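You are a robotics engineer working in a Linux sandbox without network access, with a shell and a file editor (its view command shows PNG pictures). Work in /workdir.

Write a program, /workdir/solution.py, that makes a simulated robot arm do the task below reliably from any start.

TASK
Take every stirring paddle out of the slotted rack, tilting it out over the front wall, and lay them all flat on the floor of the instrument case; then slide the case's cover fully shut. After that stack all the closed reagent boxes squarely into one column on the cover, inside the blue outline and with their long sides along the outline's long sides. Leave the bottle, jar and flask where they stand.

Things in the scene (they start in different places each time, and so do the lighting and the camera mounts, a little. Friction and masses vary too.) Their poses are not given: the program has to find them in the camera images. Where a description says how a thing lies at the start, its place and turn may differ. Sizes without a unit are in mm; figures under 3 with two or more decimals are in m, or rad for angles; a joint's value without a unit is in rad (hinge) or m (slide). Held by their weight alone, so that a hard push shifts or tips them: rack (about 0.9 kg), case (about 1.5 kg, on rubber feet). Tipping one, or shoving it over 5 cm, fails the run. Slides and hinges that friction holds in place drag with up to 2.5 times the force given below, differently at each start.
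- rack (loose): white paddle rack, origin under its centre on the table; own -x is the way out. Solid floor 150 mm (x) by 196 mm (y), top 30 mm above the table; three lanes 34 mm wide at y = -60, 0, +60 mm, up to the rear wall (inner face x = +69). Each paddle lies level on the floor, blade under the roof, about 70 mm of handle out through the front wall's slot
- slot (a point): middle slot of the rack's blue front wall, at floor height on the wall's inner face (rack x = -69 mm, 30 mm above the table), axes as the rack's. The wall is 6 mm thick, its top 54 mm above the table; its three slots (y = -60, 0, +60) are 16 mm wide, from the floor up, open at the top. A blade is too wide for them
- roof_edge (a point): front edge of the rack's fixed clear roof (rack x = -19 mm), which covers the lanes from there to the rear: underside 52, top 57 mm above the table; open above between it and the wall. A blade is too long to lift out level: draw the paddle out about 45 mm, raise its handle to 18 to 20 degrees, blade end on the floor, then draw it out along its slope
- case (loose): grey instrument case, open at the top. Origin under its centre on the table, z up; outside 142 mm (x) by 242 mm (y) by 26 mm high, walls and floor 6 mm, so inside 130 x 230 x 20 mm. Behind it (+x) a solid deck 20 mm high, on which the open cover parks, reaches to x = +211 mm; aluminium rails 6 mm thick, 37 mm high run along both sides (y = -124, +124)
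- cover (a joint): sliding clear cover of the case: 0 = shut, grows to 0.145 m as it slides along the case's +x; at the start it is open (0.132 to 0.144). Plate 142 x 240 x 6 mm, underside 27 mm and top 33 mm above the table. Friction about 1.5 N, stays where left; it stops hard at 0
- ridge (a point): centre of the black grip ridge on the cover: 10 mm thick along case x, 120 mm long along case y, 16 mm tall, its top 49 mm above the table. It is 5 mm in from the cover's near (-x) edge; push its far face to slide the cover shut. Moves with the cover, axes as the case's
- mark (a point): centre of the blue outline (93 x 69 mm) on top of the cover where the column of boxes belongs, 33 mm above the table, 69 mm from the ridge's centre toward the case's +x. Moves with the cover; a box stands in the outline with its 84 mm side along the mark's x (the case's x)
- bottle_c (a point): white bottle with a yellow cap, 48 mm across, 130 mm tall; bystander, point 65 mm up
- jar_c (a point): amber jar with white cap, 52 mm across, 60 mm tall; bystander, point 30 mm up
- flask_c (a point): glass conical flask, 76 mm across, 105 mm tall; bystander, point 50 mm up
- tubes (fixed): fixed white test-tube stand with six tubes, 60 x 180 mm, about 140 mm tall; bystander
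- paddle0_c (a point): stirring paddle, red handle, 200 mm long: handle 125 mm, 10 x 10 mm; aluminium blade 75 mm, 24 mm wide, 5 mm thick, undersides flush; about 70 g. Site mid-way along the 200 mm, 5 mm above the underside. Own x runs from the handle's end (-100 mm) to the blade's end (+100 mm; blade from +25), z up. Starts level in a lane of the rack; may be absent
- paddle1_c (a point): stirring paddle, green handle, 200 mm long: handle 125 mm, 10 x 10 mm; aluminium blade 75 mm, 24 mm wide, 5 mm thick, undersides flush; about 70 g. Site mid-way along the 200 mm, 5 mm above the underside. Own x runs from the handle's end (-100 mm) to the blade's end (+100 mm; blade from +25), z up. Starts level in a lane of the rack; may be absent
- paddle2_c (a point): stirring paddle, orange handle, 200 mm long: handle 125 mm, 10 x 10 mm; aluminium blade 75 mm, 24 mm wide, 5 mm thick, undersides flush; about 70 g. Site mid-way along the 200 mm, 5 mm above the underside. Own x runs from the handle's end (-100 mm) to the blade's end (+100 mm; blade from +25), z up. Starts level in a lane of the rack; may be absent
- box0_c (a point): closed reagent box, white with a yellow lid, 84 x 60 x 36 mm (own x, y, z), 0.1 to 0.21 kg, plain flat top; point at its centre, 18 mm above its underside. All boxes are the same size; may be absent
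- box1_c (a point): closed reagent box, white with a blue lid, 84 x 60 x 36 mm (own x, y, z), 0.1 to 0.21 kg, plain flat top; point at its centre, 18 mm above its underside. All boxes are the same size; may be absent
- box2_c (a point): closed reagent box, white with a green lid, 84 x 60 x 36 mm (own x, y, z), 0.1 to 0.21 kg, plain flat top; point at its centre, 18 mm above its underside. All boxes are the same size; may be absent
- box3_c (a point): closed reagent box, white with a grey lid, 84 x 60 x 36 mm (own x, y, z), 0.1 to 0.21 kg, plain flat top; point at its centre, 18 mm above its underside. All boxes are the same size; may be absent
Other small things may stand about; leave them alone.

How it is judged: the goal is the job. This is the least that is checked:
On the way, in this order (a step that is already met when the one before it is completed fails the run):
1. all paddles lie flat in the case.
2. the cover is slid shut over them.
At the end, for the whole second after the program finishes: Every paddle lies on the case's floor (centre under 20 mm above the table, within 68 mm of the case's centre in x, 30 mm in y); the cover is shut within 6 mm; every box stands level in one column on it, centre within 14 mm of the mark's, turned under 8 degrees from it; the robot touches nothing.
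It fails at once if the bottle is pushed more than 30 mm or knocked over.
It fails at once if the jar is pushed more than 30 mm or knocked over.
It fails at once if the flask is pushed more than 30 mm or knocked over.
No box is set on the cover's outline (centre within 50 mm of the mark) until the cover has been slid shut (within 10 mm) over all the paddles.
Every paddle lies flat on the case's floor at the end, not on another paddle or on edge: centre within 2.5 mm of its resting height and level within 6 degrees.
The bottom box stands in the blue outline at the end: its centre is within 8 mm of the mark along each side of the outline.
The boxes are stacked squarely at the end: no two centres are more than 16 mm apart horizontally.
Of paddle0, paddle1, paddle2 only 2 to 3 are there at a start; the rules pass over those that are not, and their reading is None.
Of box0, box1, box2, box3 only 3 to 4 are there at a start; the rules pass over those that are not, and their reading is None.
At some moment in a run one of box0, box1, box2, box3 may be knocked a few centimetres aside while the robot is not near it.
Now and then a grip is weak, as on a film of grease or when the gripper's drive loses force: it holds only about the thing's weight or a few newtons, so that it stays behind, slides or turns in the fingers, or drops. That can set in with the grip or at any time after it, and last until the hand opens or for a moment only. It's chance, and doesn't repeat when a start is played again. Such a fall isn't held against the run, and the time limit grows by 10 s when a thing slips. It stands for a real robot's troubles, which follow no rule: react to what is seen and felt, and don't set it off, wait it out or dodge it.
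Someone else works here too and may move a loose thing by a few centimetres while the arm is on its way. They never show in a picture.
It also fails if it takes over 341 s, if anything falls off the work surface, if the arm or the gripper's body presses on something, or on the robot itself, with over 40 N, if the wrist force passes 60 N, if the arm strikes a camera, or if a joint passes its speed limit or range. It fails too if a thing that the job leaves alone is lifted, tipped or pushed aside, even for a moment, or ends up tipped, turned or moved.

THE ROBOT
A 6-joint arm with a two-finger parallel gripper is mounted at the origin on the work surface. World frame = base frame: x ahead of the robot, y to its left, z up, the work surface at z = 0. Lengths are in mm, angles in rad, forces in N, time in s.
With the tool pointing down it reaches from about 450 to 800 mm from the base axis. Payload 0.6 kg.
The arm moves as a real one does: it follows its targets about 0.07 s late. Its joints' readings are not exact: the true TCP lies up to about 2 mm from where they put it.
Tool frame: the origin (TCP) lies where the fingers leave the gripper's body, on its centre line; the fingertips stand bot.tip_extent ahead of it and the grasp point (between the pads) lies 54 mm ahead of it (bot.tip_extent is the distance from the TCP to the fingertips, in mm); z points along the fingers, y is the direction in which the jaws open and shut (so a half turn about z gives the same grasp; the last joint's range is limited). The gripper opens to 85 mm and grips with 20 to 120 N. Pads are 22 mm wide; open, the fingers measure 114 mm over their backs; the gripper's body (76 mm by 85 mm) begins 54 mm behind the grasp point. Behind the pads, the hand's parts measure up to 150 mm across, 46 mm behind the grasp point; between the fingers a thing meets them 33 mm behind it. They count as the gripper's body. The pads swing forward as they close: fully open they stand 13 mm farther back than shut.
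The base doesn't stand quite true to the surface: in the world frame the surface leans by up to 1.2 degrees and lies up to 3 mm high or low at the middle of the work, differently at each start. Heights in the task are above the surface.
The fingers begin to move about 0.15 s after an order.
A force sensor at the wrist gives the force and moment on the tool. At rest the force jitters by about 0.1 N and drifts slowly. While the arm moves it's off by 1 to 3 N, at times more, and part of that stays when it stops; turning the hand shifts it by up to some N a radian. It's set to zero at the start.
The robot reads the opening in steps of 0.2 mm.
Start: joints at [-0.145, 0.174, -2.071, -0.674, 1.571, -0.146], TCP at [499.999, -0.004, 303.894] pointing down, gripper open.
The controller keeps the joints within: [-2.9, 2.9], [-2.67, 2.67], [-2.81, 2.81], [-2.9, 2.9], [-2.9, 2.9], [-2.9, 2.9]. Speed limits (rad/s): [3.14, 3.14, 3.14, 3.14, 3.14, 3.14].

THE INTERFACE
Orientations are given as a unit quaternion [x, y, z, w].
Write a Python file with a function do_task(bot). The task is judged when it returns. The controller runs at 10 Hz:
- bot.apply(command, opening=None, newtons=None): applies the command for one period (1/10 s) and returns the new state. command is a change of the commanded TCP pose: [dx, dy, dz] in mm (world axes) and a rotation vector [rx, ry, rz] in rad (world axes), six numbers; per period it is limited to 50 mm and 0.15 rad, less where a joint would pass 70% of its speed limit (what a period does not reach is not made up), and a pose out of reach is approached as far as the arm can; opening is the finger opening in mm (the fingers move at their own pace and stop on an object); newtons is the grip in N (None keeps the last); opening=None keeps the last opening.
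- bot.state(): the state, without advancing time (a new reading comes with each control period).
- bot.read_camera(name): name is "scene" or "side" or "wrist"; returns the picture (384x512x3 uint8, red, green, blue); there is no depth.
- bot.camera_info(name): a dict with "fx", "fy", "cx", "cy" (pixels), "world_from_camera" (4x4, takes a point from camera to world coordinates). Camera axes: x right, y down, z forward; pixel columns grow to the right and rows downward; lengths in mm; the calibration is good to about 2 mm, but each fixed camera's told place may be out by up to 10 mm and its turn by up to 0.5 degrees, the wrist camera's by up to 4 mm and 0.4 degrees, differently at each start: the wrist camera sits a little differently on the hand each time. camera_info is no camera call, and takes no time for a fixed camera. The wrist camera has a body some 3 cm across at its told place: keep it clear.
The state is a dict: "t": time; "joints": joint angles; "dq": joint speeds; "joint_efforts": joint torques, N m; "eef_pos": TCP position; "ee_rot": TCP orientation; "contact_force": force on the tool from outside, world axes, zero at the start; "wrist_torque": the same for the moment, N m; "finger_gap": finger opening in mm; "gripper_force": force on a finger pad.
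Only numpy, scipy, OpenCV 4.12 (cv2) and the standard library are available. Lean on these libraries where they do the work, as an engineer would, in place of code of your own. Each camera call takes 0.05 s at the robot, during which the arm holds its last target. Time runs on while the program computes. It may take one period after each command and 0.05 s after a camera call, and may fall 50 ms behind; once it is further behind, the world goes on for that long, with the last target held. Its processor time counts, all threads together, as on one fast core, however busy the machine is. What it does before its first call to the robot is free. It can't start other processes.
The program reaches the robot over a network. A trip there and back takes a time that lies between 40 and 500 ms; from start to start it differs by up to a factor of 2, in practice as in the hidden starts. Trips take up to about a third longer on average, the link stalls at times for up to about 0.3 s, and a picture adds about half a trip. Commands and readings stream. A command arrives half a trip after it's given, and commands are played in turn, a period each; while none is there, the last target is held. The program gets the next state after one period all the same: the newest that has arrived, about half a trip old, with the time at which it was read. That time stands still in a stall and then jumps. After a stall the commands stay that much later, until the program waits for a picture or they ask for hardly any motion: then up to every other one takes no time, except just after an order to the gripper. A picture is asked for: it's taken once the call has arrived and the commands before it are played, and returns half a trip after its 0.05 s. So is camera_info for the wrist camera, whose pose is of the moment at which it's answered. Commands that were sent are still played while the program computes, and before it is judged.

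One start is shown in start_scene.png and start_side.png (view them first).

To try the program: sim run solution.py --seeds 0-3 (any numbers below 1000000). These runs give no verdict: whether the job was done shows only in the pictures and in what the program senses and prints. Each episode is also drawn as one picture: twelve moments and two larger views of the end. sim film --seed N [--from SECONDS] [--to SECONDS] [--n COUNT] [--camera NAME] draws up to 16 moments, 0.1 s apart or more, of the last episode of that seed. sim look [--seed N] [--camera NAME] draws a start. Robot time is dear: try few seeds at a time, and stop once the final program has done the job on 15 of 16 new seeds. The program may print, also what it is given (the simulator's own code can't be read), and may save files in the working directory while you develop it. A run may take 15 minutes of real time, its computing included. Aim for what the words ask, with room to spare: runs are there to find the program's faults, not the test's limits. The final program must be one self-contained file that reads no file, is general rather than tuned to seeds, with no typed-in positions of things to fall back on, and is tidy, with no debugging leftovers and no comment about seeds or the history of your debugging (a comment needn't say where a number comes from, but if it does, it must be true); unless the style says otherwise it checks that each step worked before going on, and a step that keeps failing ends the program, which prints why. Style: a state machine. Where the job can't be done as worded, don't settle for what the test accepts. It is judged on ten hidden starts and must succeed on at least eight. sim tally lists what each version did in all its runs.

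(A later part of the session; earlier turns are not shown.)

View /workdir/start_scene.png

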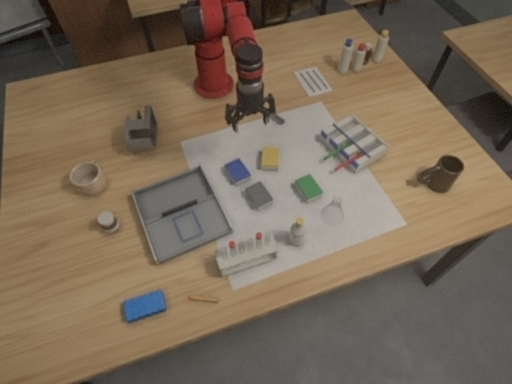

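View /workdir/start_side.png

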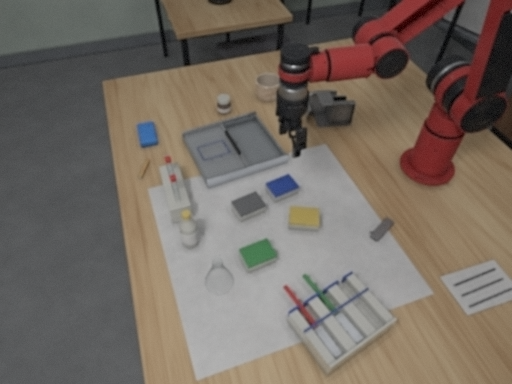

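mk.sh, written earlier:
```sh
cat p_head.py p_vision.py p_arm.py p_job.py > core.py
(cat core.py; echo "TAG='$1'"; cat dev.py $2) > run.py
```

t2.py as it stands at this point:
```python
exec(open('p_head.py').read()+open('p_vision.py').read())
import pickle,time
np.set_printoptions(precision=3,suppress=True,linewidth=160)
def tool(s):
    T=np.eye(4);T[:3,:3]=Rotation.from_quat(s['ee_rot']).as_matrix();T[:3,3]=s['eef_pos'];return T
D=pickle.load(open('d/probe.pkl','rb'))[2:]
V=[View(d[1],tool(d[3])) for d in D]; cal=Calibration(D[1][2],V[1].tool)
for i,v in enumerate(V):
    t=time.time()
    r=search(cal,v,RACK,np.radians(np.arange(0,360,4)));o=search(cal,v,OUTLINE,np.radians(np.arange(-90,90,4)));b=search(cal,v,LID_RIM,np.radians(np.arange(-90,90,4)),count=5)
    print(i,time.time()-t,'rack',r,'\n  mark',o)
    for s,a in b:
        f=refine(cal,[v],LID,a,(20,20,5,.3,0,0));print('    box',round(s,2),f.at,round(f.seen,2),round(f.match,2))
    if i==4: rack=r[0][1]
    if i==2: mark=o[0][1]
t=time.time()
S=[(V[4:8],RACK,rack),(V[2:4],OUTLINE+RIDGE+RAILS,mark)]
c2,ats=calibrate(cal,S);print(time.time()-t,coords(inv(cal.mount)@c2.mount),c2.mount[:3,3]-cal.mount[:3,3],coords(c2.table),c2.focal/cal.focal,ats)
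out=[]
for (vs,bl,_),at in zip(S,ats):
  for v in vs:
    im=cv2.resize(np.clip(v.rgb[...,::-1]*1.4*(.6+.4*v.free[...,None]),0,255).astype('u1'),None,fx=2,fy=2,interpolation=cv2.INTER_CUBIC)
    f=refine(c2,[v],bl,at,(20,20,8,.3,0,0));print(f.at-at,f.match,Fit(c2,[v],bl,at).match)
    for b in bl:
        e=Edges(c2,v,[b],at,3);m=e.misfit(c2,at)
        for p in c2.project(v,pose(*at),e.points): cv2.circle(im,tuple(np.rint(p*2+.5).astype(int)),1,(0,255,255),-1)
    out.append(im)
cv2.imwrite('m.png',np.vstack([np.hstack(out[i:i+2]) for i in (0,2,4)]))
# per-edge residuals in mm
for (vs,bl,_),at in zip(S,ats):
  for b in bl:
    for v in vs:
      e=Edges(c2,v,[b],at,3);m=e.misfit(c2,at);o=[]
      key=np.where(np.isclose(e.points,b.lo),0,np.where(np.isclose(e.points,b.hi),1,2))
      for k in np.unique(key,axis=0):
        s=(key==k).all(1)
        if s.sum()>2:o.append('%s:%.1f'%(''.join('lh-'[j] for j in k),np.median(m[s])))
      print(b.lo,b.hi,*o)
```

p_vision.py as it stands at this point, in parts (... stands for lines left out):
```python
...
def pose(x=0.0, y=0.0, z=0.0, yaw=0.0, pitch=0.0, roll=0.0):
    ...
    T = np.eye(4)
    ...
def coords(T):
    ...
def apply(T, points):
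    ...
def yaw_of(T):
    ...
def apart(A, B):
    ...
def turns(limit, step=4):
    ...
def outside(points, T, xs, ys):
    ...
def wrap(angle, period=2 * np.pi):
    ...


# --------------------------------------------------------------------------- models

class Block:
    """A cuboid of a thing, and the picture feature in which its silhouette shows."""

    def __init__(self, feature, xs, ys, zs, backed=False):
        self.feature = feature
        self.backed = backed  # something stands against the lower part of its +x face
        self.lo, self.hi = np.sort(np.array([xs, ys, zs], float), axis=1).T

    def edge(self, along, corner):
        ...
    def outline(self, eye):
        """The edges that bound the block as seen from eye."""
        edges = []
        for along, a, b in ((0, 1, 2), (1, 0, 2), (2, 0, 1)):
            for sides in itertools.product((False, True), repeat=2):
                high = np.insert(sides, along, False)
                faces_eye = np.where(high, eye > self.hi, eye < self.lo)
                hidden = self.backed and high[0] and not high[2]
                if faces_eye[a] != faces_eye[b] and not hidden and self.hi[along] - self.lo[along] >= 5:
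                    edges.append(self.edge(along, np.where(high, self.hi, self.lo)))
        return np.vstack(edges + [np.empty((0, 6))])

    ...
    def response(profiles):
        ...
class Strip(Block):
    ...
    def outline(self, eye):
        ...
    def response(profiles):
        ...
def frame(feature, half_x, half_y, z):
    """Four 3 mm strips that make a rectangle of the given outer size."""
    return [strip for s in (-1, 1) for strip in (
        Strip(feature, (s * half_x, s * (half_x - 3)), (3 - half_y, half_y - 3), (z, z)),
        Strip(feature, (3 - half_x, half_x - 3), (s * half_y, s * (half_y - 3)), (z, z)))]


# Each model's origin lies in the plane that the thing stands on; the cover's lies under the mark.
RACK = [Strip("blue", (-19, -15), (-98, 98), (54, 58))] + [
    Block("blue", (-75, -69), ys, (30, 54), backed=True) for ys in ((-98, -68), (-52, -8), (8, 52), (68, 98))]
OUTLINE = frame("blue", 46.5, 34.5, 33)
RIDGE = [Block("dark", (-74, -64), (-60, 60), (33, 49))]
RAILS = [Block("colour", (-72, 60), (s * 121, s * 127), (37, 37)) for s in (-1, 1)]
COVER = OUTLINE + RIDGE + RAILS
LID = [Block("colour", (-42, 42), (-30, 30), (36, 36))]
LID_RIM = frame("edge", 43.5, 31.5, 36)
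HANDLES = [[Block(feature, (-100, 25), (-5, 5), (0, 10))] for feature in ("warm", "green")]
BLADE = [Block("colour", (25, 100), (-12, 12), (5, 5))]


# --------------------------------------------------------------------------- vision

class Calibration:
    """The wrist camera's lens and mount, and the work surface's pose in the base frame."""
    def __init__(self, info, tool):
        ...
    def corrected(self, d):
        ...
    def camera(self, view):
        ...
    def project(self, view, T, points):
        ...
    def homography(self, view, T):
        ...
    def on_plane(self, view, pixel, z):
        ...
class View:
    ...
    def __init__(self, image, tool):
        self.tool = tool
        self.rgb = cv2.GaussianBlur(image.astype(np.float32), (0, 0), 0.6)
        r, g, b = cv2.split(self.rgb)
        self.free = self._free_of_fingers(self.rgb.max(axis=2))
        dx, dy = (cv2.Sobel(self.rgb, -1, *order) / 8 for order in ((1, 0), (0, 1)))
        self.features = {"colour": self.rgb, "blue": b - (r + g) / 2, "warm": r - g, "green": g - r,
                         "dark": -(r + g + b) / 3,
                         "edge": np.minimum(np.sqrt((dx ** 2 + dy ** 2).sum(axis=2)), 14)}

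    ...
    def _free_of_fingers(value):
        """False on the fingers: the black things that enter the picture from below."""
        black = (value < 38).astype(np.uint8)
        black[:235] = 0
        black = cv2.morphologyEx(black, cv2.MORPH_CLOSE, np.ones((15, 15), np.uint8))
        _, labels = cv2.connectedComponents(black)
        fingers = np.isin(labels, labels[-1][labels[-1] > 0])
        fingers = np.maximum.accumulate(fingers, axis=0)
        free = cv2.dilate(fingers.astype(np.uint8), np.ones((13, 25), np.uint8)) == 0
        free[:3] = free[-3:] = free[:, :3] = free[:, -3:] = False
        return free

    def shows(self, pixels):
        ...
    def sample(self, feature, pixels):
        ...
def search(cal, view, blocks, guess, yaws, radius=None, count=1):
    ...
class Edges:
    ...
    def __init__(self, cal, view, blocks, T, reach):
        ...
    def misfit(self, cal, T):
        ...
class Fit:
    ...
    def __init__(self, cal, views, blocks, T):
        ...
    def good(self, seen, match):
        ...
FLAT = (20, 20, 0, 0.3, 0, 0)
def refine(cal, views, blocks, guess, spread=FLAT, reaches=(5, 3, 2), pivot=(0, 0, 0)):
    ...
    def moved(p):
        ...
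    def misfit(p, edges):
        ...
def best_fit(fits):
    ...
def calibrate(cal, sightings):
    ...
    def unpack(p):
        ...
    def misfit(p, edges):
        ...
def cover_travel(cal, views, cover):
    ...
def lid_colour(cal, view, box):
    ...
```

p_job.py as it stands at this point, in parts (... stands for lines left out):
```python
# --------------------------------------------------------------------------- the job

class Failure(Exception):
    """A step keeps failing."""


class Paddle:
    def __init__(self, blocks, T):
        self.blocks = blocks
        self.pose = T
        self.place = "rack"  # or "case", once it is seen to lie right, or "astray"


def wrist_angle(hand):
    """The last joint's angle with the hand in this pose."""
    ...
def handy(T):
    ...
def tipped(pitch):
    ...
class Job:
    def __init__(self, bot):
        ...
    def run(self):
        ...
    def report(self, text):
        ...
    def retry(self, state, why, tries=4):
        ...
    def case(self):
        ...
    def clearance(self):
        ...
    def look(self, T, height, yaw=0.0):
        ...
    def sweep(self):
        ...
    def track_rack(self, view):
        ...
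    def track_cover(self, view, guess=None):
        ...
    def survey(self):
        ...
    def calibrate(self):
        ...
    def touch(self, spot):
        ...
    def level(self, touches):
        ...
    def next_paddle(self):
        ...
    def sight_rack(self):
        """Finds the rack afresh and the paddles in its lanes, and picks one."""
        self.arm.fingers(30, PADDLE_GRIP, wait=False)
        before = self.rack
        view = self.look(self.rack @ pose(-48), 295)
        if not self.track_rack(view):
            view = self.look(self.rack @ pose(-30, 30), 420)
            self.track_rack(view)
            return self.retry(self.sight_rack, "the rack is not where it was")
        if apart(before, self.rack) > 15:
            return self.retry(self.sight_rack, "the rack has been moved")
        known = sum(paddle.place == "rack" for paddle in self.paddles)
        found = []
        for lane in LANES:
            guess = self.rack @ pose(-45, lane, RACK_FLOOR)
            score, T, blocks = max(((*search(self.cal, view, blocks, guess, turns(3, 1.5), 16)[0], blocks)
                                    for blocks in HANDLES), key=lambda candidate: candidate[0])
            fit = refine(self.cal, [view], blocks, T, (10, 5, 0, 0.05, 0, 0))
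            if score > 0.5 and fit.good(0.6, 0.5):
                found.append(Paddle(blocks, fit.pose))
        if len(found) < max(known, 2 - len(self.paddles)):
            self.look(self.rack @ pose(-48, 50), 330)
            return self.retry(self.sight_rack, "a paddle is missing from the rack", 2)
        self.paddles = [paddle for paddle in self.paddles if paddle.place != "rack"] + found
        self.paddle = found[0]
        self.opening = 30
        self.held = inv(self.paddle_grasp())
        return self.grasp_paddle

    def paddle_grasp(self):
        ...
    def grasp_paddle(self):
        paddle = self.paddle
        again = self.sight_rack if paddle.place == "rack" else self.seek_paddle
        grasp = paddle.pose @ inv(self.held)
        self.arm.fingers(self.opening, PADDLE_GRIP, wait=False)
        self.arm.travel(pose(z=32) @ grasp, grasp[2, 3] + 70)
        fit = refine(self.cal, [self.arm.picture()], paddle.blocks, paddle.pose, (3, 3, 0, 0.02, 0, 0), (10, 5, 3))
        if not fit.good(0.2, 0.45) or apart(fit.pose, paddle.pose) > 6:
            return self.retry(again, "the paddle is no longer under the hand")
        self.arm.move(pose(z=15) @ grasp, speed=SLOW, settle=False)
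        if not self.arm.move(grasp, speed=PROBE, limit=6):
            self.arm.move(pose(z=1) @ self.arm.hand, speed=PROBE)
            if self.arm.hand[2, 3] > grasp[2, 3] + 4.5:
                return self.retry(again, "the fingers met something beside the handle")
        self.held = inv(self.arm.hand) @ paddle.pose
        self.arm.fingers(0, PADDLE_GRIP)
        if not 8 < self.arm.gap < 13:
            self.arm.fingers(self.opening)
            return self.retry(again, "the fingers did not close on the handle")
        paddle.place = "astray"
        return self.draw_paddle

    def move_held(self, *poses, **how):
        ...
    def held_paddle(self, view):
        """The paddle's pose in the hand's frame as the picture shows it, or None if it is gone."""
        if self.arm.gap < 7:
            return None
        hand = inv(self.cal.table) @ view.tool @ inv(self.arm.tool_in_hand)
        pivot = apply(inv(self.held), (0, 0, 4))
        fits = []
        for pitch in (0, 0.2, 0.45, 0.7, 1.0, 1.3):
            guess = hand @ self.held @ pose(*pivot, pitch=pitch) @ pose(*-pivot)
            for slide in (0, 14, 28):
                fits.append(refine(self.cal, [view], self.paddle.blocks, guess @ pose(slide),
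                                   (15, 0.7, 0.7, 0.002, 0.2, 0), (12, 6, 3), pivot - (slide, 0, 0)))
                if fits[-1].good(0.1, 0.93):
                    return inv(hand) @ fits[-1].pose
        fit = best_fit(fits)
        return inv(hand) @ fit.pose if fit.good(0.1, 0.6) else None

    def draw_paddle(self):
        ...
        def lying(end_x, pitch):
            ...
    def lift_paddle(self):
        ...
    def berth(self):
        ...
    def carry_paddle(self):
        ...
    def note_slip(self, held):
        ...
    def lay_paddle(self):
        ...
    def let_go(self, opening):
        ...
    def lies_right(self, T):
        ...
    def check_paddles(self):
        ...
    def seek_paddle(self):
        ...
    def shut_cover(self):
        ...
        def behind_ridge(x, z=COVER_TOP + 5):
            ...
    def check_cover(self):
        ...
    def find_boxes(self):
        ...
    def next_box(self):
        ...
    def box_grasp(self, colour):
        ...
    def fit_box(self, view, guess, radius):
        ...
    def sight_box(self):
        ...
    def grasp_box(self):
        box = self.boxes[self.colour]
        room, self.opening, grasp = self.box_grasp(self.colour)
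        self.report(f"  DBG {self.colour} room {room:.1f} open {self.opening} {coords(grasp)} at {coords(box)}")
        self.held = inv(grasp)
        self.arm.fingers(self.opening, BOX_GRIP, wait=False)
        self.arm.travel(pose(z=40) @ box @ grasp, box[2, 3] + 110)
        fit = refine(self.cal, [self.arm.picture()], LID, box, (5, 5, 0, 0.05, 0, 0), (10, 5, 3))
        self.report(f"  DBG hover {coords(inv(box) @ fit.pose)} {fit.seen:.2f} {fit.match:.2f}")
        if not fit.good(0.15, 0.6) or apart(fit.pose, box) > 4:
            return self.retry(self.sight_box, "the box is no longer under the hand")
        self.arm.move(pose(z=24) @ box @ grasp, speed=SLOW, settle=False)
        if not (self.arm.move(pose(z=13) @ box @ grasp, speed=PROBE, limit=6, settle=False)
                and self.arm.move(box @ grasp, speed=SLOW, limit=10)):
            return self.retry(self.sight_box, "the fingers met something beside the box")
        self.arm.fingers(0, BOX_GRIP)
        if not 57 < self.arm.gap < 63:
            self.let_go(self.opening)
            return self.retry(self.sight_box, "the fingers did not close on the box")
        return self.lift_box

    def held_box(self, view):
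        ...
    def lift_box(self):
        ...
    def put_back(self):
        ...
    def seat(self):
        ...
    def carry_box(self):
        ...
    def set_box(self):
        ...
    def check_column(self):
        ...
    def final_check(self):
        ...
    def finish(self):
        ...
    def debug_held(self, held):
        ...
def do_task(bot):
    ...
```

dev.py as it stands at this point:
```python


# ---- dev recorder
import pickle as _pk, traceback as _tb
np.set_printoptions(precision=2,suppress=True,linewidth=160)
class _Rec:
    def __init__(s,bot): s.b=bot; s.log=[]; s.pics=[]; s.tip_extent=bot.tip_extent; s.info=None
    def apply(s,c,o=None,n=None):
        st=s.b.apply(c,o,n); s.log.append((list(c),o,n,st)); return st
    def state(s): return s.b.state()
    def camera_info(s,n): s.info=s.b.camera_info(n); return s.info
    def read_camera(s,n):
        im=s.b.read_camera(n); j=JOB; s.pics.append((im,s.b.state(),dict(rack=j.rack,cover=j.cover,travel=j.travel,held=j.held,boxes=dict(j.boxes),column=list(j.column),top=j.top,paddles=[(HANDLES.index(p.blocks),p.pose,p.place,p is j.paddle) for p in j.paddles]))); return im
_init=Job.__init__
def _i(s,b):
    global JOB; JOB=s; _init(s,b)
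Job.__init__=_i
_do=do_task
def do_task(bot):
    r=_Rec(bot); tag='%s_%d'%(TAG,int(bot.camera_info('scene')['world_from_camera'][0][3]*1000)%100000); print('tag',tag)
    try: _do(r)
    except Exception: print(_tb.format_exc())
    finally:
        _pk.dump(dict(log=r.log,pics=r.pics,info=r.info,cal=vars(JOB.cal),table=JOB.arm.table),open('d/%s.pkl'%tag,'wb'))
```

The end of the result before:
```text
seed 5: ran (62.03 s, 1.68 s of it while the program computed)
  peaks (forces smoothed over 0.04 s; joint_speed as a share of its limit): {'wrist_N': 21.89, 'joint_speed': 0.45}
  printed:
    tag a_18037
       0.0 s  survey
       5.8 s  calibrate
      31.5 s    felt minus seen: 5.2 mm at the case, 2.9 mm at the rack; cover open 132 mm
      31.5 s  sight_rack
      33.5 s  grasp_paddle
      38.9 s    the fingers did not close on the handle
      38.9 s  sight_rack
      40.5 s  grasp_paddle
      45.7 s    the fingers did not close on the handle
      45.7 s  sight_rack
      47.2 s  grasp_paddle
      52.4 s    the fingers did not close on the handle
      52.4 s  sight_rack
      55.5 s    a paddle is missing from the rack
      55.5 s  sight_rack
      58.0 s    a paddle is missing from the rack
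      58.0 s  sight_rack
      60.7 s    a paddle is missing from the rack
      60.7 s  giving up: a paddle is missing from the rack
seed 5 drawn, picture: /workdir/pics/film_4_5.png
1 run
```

```bash
cd /workdir; cat > lg.py <<'E'
import pickle,numpy as np,sys
np.set_printoptions(precision=2,suppress=True,linewidth=160)
D=pickle.load(open('d/%s.pkl'%sys.argv[1],'rb'))
for c,o,n,s in D['log']:
    if float(sys.argv[2])<s['t']<float(sys.argv[3]): print('%.2f'%s['t'],np.array(c[:3]),o,s['eef_pos'],s['contact_force'],s['wrist_torque'],round(s['finger_gap'],1),round(s['gripper_force'],1))
E
cat > pv.py <<'E'
# pv.py tag t0 t1 : montage of the wrist pictures
import pickle,numpy as np,sys,cv2
D=pickle.load(open('d/%s.pkl'%sys.argv[1],'rb'));I=[]
for p in D['pics']:
    if float(sys.argv[2])<p[1]['t']<float(sys.argv[3]):
        im=np.clip(p[0][...,::-1]*1.3,0,255).astype('u1').copy();cv2.putText(im,'%.1f'%p[1]['t'],(5,20),0,.6,(0,255,255),2);I.append(im)
n=4 if len(I)>9 else 3
while len(I)%n:I.append(I[0]*0)
cv2.imwrite('m.png',np.vstack([np.hstack(I[i:i+n]) for i in range(0,len(I),n)]))
E
python3 lg.py a_18037 35 39.5; python3 pv.py a_18037 0 56
```

View /workdir/m.png

```text
35.17 [ 0.01  0.02 -1.06] None [567.99 261.46 140.79] [-0.   -0.33  0.05] [-0.04 -0.    0.02] 30.0 0.0
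35.27 [ 0.02  0.05 -3.19] None [568.14 261.52 140.51] [-0.06 -0.5   0.09] [-0.05  0.01  0.02] 30.0 0.0
35.37 [ 0.02  0.07 -4.25] None [568.28 261.53 138.23] [-0.19 -0.1   0.63] [-0.04  0.01  0.01] 30.0 0.0
35.48 [ 0.02  0.07 -4.25] None [567.95 261.46 133.1 ] [ 0.4  -0.23 -0.07] [-0.03  0.02  0.01] 30.0 0.0
35.58 [ 0.02  0.05 -3.19] None [567.9  261.4  128.86] [-0.46 -0.56  0.42] [-0.03  0.02  0.01] 30.0 0.0
35.67 [ 0.01  0.02 -1.06] None [567.62 261.31 124.87] [-0.28 -0.47 -0.21] [-0.05  0.02  0.  ] 30.0 0.0
35.77 [ 0.    0.01 -0.34] None [567.5  261.27 122.95] [-0.33 -0.36 -0.29] [-0.03  0.03  0.01] 30.0 0.0
35.88 [ 0.01  0.02 -1.02] None [567.76 261.35 123.03] [-0.12 -0.31  0.  ] [-0.03  0.02  0.02] 30.0 0.0
35.98 [ 0.01  0.02 -1.36] None [567.83 261.42 122.53] [-0.04 -0.36  0.3 ] [-0.03  0.03  0.02] 30.0 0.0
36.08 [ 0.01  0.02 -1.36] None [567.74 261.51 121.08] [ 0.25 -0.11 -0.2 ] [-0.03  0.01  0.01] 30.0 0.0
36.17 [ 0.01  0.02 -1.36] None [567.79 261.57 119.66] [ 0.14 -0.13 -0.01] [-0.03 -0.    0.01] 30.0 0.0
36.27 [ 0.01  0.02 -1.36] None [567.86 261.64 118.33] [-0.04 -0.12 -0.04] [-0.02 -0.    0.  ] 30.0 0.0
36.38 [ 0.01  0.02 -1.36] None [567.9  261.67 116.99] [ 0.03 -0.6   0.21] [-0.04  0.03  0.02] 30.0 0.0
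36.48 [ 0.01  0.02 -1.36] None [567.92 261.71 115.65] [ 0.15 -0.48  0.08] [-0.04 -0.01  0.01] 30.0 0.0
36.57 [ 0.01  0.02 -1.36] None [567.95 261.73 114.41] [-0.07 -0.54 -0.05] [-0.06  0.    0.02] 30.0 0.0
36.67 [ 0.01  0.02 -1.36] None [567.96 261.76 113.06] [ 0.07 -0.52 -0.07] [-0.04  0.01  0.01] 30.0 0.0
36.77 [ 0.01  0.02 -1.36] None [567.98 261.77 111.7 ] [-0.14 -0.56 -0.11] [-0.04  0.01  0.02] 30.0 0.0
36.88 [ 0.01  0.02 -1.02] None [567.98 261.81 110.23] [-0.21 -0.56 -0.13] [-0.04  0.02  0.02] 30.0 0.0
36.98 [ 0.    0.01 -0.34] None [567.93 261.8  109.  ] [-0.07 -0.45 -0.14] [-0.04  0.01  0.02] 30.0 0.0
37.07 [0. 0. 0.] None [567.9  261.79 108.41] [-0.15 -0.54 -0.11] [-0.04  0.02  0.01] 30.0 0.0
37.17 [0. 0. 0.] None [568.01 261.84 108.48] [-0.02 -0.56 -0.15] [-0.04  0.01  0.02] 30.0 0.0
37.19 [0. 0. 0.] None [568.02 261.84 108.49] [-0.08 -0.49 -0.01] [-0.04  0.01  0.02] 30.0 0.0
37.19 [0. 0. 0.] None [568.02 261.84 108.49] [-0.08 -0.49 -0.01] [-0.04  0.01  0.02] 30.0 0.0
37.48 [0. 0. 0.] None [568.   261.84 108.46] [-0.15 -0.53 -0.14] [-0.04  0.01  0.02] 30.0 0.0
37.58 [0. 0. 0.] None [568.03 261.84 108.5 ] [-0.05 -0.71 -0.07] [-0.05  0.02  0.02] 30.0 0.0
37.66 [0. 0. 0.] 0 [568.01 261.84 108.47] [-0.08 -0.57 -0.09] [-0.05  0.01  0.02] 30.0 0.0
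37.77 [0. 0. 0.] None [568.02 261.84 108.49] [-0.1  -0.52 -0.16] [-0.05  0.01  0.03] 30.0 0.0
37.88 [0. 0. 0.] None [568.01 261.84 108.48] [-0.09 -0.6  -0.19] [-0.05 -0.    0.02] 21.6 0.0
37.98 [0. 0. 0.] None [568.13 261.83 108.64] [-0.5  -1.16  2.7 ] [-0.13  0.17  0.06] 7.5 68.2
38.08 [0. 0. 0.] None [568.23 261.89 108.79] [ 0.29 -0.12  0.15] [-0.02 -0.02  0.02] 7.1 81.5
38.17 [0. 0. 0.] None [568.2  261.88 108.76] [-0.11 -0.31  0.91] [-0.03  0.01  0.  ] 7.1 81.5
38.27 [0. 0. 0.] None [568.21 261.87 108.75] [-0.   -0.51  1.15] [-0.05  0.    0.01] 7.1 81.6
38.37 [0. 0. 0.] None [568.2  261.88 108.75] [-0.05 -0.49  1.08] [-0.04  0.01  0.02] 7.1 81.6
38.48 [0. 0. 0.] 30 [568.2  261.88 108.75] [-0.11 -0.49  0.97] [-0.05  0.    0.02] 7.1 81.6
38.58 [0. 0. 0.] None [568.2  261.87 108.75] [ 0.03 -0.6   0.93] [-0.06  0.01  0.01] 7.1 81.6
38.67 [0. 0. 0.] None [567.88 261.81 108.28] [-0.43 -0.45 -0.3 ] [-0.04  0.03  0.01] 15.4 0.0
38.77 [0. 0. 0.] None [568.16 261.87 108.7 ] [ 0.14 -0.59  0.26] [-0.04  0.    0.  ] 28.9 0.0
38.88 [0. 0. 0.] None [567.9  261.82 108.31] [-0.06 -0.71 -0.16] [-0.05  0.02  0.02] 30.0 0.0
38.98 [0. 0. 0.] 30 [568.15 261.87 108.67] [ 0.07 -0.43  0.1 ] [-0.04 -0.01  0.02] 30.0 0.0
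39.08 [-0.01 -0.02  1.38] None [567.95 261.84 108.39] [-0.11 -0.59 -0.13] [-0.04  0.01  0.02] 30.0 0.0
39.16 [-0.03 -0.1   5.84] None [567.99 261.81 108.54] [ 0.17 -0.67  0.23] [-0.05 -0.01  0.02] 30.0 0.0
39.27 [-0.07 -0.21 12.79] None [567.06 261.5  110.37] [-0.18 -1.09 -1.05] [-0.06  0.02  0.03] 30.0 0.0
39.37 [-0.11 -0.32 19.73] None [567.04 261.46 119.53] [ 0.12 -0.54 -0.93] [-0.06  0.03  0.01] 30.0 0.0
39.48 [ 0.13 -0.79 23.75] None [567.13 261.52 137.69] [-1.02 -0.95 -0.83] [-0.05  0.04  0.01] 30.0 0.0
```

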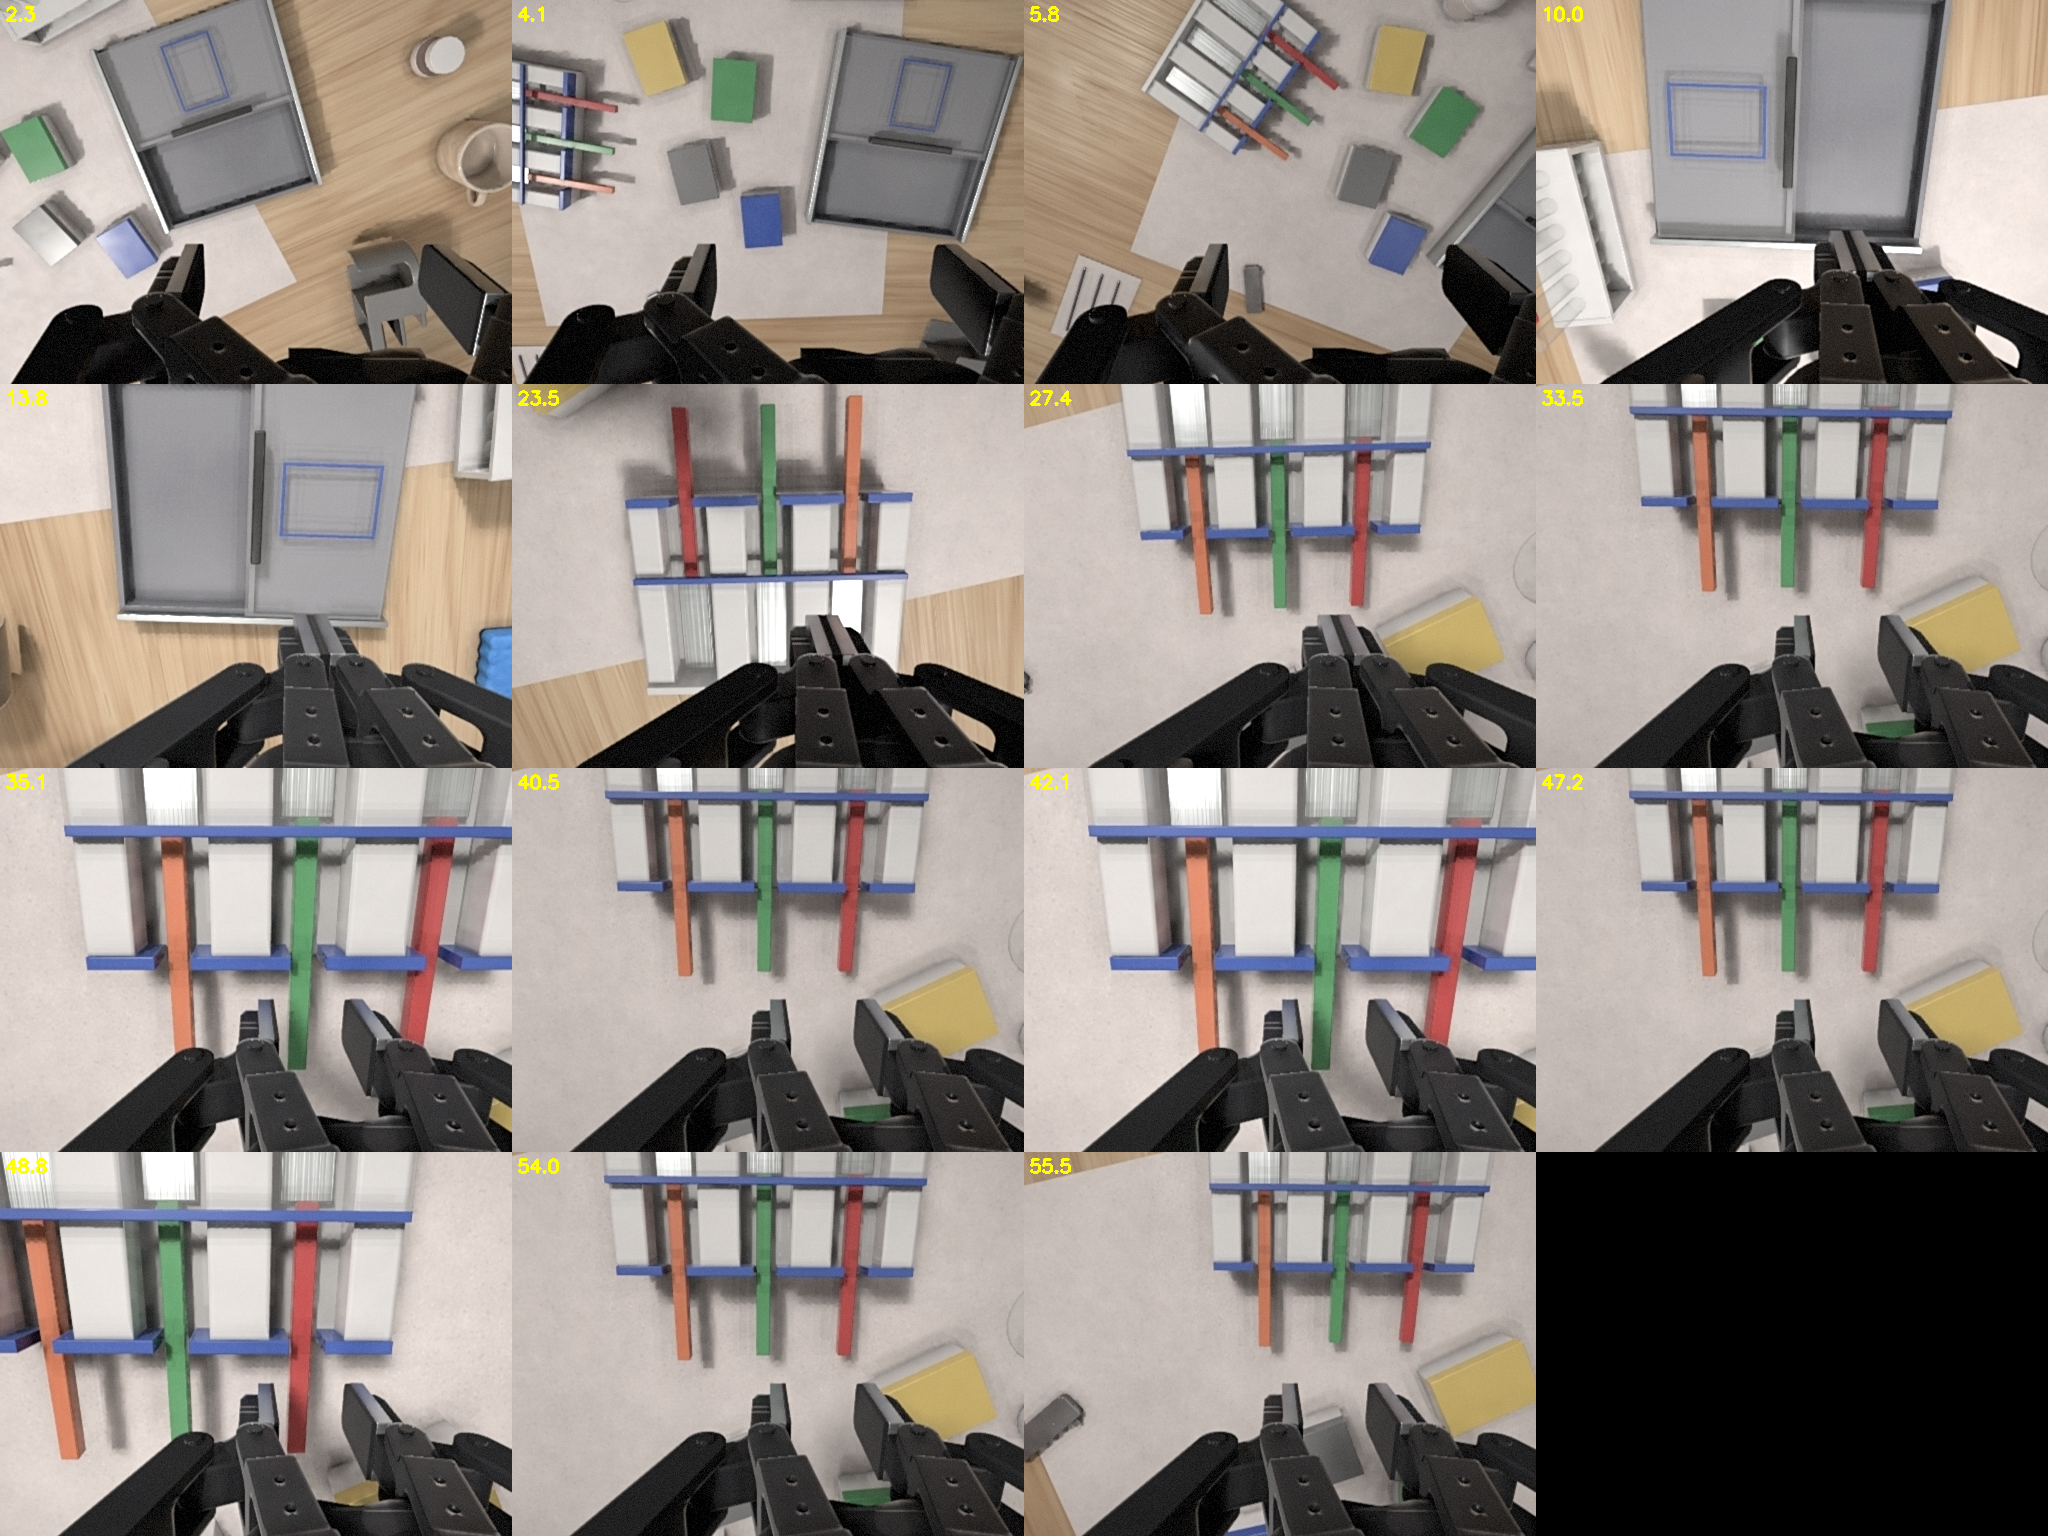

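```bash
cd /workdir; cat > off.py <<'E'
exec(open('core.py').read())
import pickle,time,glob
np.set_printoptions(precision=2,suppress=True,linewidth=160)
def tool(s):
    T=np.eye(4);T[:3,:3]=Rotation.from_quat(s['ee_rot']).as_matrix();T[:3,3]=s['eef_pos'];return T
def load(tag):
    D=pickle.load(open('d/%s.pkl'%tag,'rb'));cal=Calibration.__new__(Calibration);cal.__dict__.update(D['cal']);return D,cal
def pic(D,t):
    p=min(D['pics'],key=lambda p:abs(p[1]['t']-t));return View(p[0],tool(p[1])),p[2]
def draw(cal,v,items):
    im=cv2.resize(np.clip(v.rgb[...,::-1]*1.4*(.6+.4*v.free[...,None]),0,255).astype('u1'),None,fx=2,fy=2,interpolation=cv2.INTER_CUBIC)
    for bl,T in items:
        eye=(inv(T)@cal.camera(v))[:3,3]
        for b in bl:
            for p in cal.project(v,T,b.outline(eye)[:,:3]): cv2.circle(im,tuple(np.rint(p*2+.5).astype(int)),1,(0,255,255),-1)
    return im
E
cat > t4.py <<'E'
exec(open('off.py').read())
D,cal=load('a_18037');O=[]
for t in (33.5,47.2,54,55.5):
  v,s=pic(D,t);it=[]
  for lane in LANES:
    for bl in HANDLES:
        sc,T=search(cal,v,bl,s['rack']@pose(-45,lane,30),turns(3,1.5),16)[0]
        f=refine(cal,[v],bl,T,(10,5,0,.05,0,0))
        if sc>.4: print(t,lane,bl[0].feature,round(sc,2),coords(inv(s['rack'])@f.pose),f.seen,f.match);it.append((bl,f.pose))
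  O.append(draw(cal,v,it+[(RACK,s['rack'])]))
cv2.imwrite('m.png',np.hstack(O[1:3]))
E
python3 t4.py
```

View /workdir/m.png

```text
33.5 -60.0 warm 0.93 [-42.26 -59.63  30.    -0.01   0.     0.  ] 1.0 0.4722222222222222
33.5 0.0 green 0.94 [-34.62   0.44  30.    -0.01   0.     0.  ] 1.0 0.9393939393939394
33.5 60.0 warm 0.96 [-41.15  61.2   30.    -0.01   0.     0.  ] 1.0 0.5
47.2 -60.0 warm 0.92 [-42.38 -59.49  30.    -0.     0.     0.  ] 1.0 0.5
47.2 0.0 green 0.93 [-34.98   0.9   30.    -0.     0.     0.  ] 1.0 0.9393939393939394
47.2 60.0 warm 0.96 [-41.99  61.28  30.    -0.01   0.     0.  ] 1.0 0.5138888888888888
54 -60.0 warm 0.91 [-42.27 -59.05  30.     0.     0.     0.  ] 1.0 0.4722222222222222
54 0.0 green 0.93 [-34.98   1.1   30.    -0.     0.     0.  ] 1.0 0.9393939393939394
54 60.0 warm 0.96 [-42.1   60.75  30.    -0.02   0.     0.  ] 1.0 0.5555555555555556
55.5 -60.0 warm 0.9 [-42.15 -59.01  30.     0.     0.     0.  ] 1.0 0.5
55.5 0.0 green 0.94 [-34.77   0.37  30.    -0.01   0.     0.  ] 1.0 0.9166666666666666
55.5 60.0 warm 0.96 [-41.87  60.4   30.     0.     0.     0.  ] 1.0 0.9305555555555556
```

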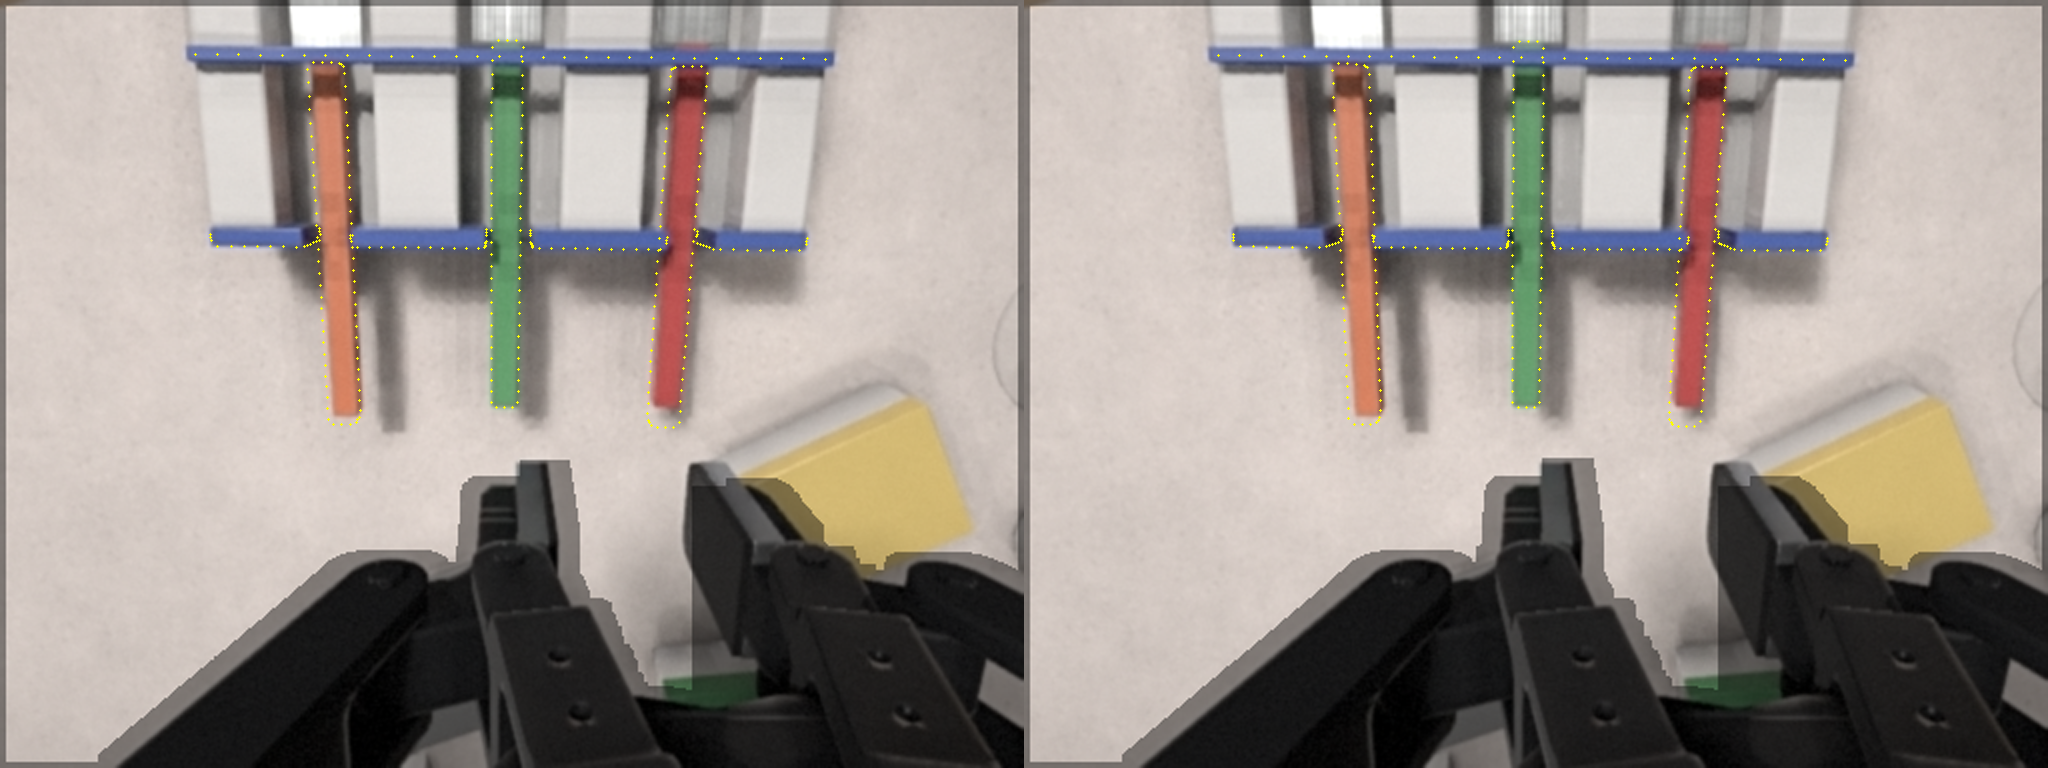

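```bash
cd /workdir; python3 - <<'E'
s=open('p_vision.py').read()
s=s.replace("zs, backed=False):","zs, hidden=None):").replace("        self.backed = backed  # something stands against the lower part of its +x face\n","        self.hidden = hidden  # \"end\" or \"foot\": all of its +x face, or the lower part, does not show\n")
s=s.replace("hidden = self.backed and high[0] and not high[2]",'hidden = high[0] and (self.hidden == "end" or self.hidden == "foot" and not high[2])')
s=s.replace("backed=True",'hidden="foot"')
s=s.replace('''"warm": r - g, "green": g - r,''','''"warm": warm, "green": -warm,''').replace("        self.features =","        warm = 80 * np.log((r + 15) / (g + 15))\n        self.features =")
s=s.replace('''HANDLES = [[Block(feature, (-100, 25), (-5, 5), (0, 10))] for feature in ("warm", "green")]
''','''HANDLES = {tint: [Block(tint, (-100, 25), (-5, 5), (0, 10))] for tint in ("warm", "green")}
HANDLE_ENDS = {tint: [Block(tint, (-100, 5), (-5, 5), (0, 10), hidden="end")] for tint in HANDLES}
''')
s=s.replace("black[:235] = 0","black[:222] = 0").replace("np.ones((13, 25), np.uint8)","np.ones((17, 19), np.uint8)").replace("value < 38","value < 42")
open('p_vision.py','w').write(s)
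s=open('p_job.py').read()
s=s.replace('''    def __init__(self, blocks, T):
        self.blocks = blocks
''','''    def __init__(self, tint, T):
        self.tint = tint
        self.blocks = HANDLES[tint]
''')
s=s.replace('''            score, T, blocks = max(((*search(self.cal, view, blocks, guess, turns(3, 1.5), 16)[0], blocks)
                                    for blocks in HANDLES), key=lambda candidate: candidate[0])
            fit = refine(self.cal, [view], blocks, T, (10, 5, 0, 0.05, 0, 0))
            if score > 0.5 and fit.good(0.6, 0.5):
                found.append(Paddle(blocks, fit.pose))''','''            score, T, tint = max(((*search(self.cal, view, HANDLES[tint], guess, turns(3, 1.5), 20)[0], tint)
                                  for tint in HANDLES), key=lambda candidate: candidate[0])
            if score > 0.6:
                fit = refine(self.cal, [view], HANDLE_ENDS[tint], T, (30, 5, 0, 0.05, 0, 0), (14, 6, 3))
                found.append(Paddle(tint, fit.pose))''')
s=s.replace("[self.arm.picture()], paddle.blocks, paddle.pose, (3, 3,","[self.arm.picture()], HANDLE_ENDS[paddle.tint], paddle.pose, (3, 3,")
s=s.replace("if not 8 < self.arm.gap < 13","if not 4 < self.arm.gap < 12").replace("if self.arm.gap < 7:","if self.arm.gap < 4:").replace("57 < self.arm.gap < 63","54 < self.arm.gap < 63").replace("gap < 55","gap < 52").replace("gap > 55","gap > 52")
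open('p_job.py','w').write(s)
s=open('dev.py').read().replace("HANDLES.index(p.blocks)","p.tint");open('dev.py','w').write(s)
s=open('t4.py').read().replace("for bl in HANDLES:","for tint,bl in HANDLES.items():").replace("f=refine(cal,[v],bl,T,(10,5,0,.05,0,0))","f=refine(cal,[v],HANDLE_ENDS[tint],T,(30,5,0,.05,0,0),(14,6,3))").replace("sc>.4","sc>.2");open('t4.py','w').write(s)
E
sh mk.sh a; python3 t4.py;  sim run run.py --seeds 5
```

```text
33.5 -60.0 warm 0.93 [-34.06 -60.44  30.     0.     0.     0.  ] 1.0 0.5689655172413793
33.5 -60.0 green 0.37 [-35.71 -72.24  30.    -0.01   0.     0.  ] 1.0 0.46551724137931033
33.5 0.0 warm 0.39 [-45.62 -10.42  30.    -0.02   0.     0.  ] 1.0 0.41379310344827586
33.5 0.0 green 0.94 [-33.99   0.03  30.    -0.01   0.     0.  ] 1.0 0.9818181818181818
33.5 60.0 warm 0.94 [-37.72  60.28  30.    -0.01   0.     0.  ] 1.0 0.8620689655172413
33.5 60.0 green 0.38 [-30.28  48.19  30.    -0.02   0.     0.  ] 1.0 0.4482758620689655
47.2 -60.0 warm 0.93 [-34.45 -59.86  30.     0.01   0.     0.  ] 1.0 0.5517241379310345
47.2 -60.0 green 0.37 [-35.93 -72.09  30.    -0.     0.     0.  ] 1.0 0.46551724137931033
47.2 0.0 warm 0.38 [-46.24 -10.    30.    -0.01   0.     0.  ] 1.0 0.41379310344827586
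47.2 0.0 green 0.93 [-34.44   0.48  30.    -0.     0.     0.  ] 1.0 0.9454545454545454
47.2 60.0 warm 0.95 [-38.58  60.56  30.    -0.     0.     0.  ] 1.0 0.8448275862068966
47.2 60.0 green 0.38 [-30.88  48.64  30.    -0.01   0.     0.  ] 1.0 0.4482758620689655
54 -60.0 warm 0.93 [-34.18 -59.75  30.     0.01   0.     0.  ] 1.0 0.5689655172413793
54 -60.0 green 0.37 [-35.67 -71.64  30.     0.     0.     0.  ] 1.0 0.46551724137931033
54 0.0 warm 0.39 [-44.93  -9.8   30.    -0.01   0.     0.  ] 1.0 0.41379310344827586
54 0.0 green 0.93 [-34.38   0.73  30.    -0.     0.     0.  ] 1.0 0.9818181818181818
54 60.0 warm 0.95 [-38.64  60.64  30.    -0.     0.     0.  ] 1.0 0.8793103448275862
54 60.0 green 0.38 [-52.78  49.13  30.    -0.01   0.     0.  ] 1.0 0.39655172413793105
55.5 -60.0 warm 0.92 [-33.7 -59.3  30.    0.    0.    0. ] 1.0 0.8275862068965517
55.5 -60.0 green 0.36 [-56.7  -72.71  30.    -0.     0.     0.  ] 1.0 0.3793103448275862
55.5 0.0 warm 0.39 [-44.93 -10.68  30.     0.     0.     0.  ] 1.0 0.41379310344827586
55.5 0.0 green 0.95 [-34.41   0.62  30.     0.     0.     0.  ] 1.0 0.9827586206896551
55.5 60.0 warm 0.95 [-38.23  59.73  30.    -0.     0.     0.  ] 1.0 0.896551724137931
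55.5 60.0 green 0.37 [-52.61  48.98  30.    -0.01   0.     0.  ] 1.0 0.41818181818181815
seed 5: ran (61.07 s, 1.74 s of it while the program computed)
  peaks (forces smoothed over 0.04 s; joint_speed as a share of its limit): {'wrist_N': 21.9, 'joint_speed': 0.45}
  printed:
    tag a_18037
       0.0 s  survey
       5.8 s  calibrate
      31.6 s    felt minus seen: 5.0 mm at the case, 2.9 mm at the rack; cover open 132 mm
      31.6 s  sight_rack
      33.7 s  grasp_paddle
      38.6 s  draw_paddle
      41.2 s    DBG held [  1.27  -4.52 -21.62   0.     0.01  -0.  ] f=81 gap=7.1
      45.2 s  carry_paddle
      46.8 s    DBG held [  1.88  -5.39 -27.3    0.     0.01   0.  ] f=81 gap=7.1
      46.8 s    it has slid 28 mm and turned 0 degrees in the fingers
      49.6 s    DBG held [-0.89  0.66  3.31  0.   -0.02  0.  ] f=81 gap=7.1
      49.6 s  lay_paddle
      56.8 s    DBG laid at 2.3
      57.8 s  check_paddles
      59.7 s    DBG [-40.45  -2.42   6.     1.56   0.     0.  ] 1.00 1.00
      59.7 s    a paddle does not lie right in the case
      59.7 s  next_paddle
      59.7 s  seek_paddle
      59.7 s  giving up: no seek yet
seed 5 drawn, picture: /workdir/pics/film_5_5.png
1 run
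```

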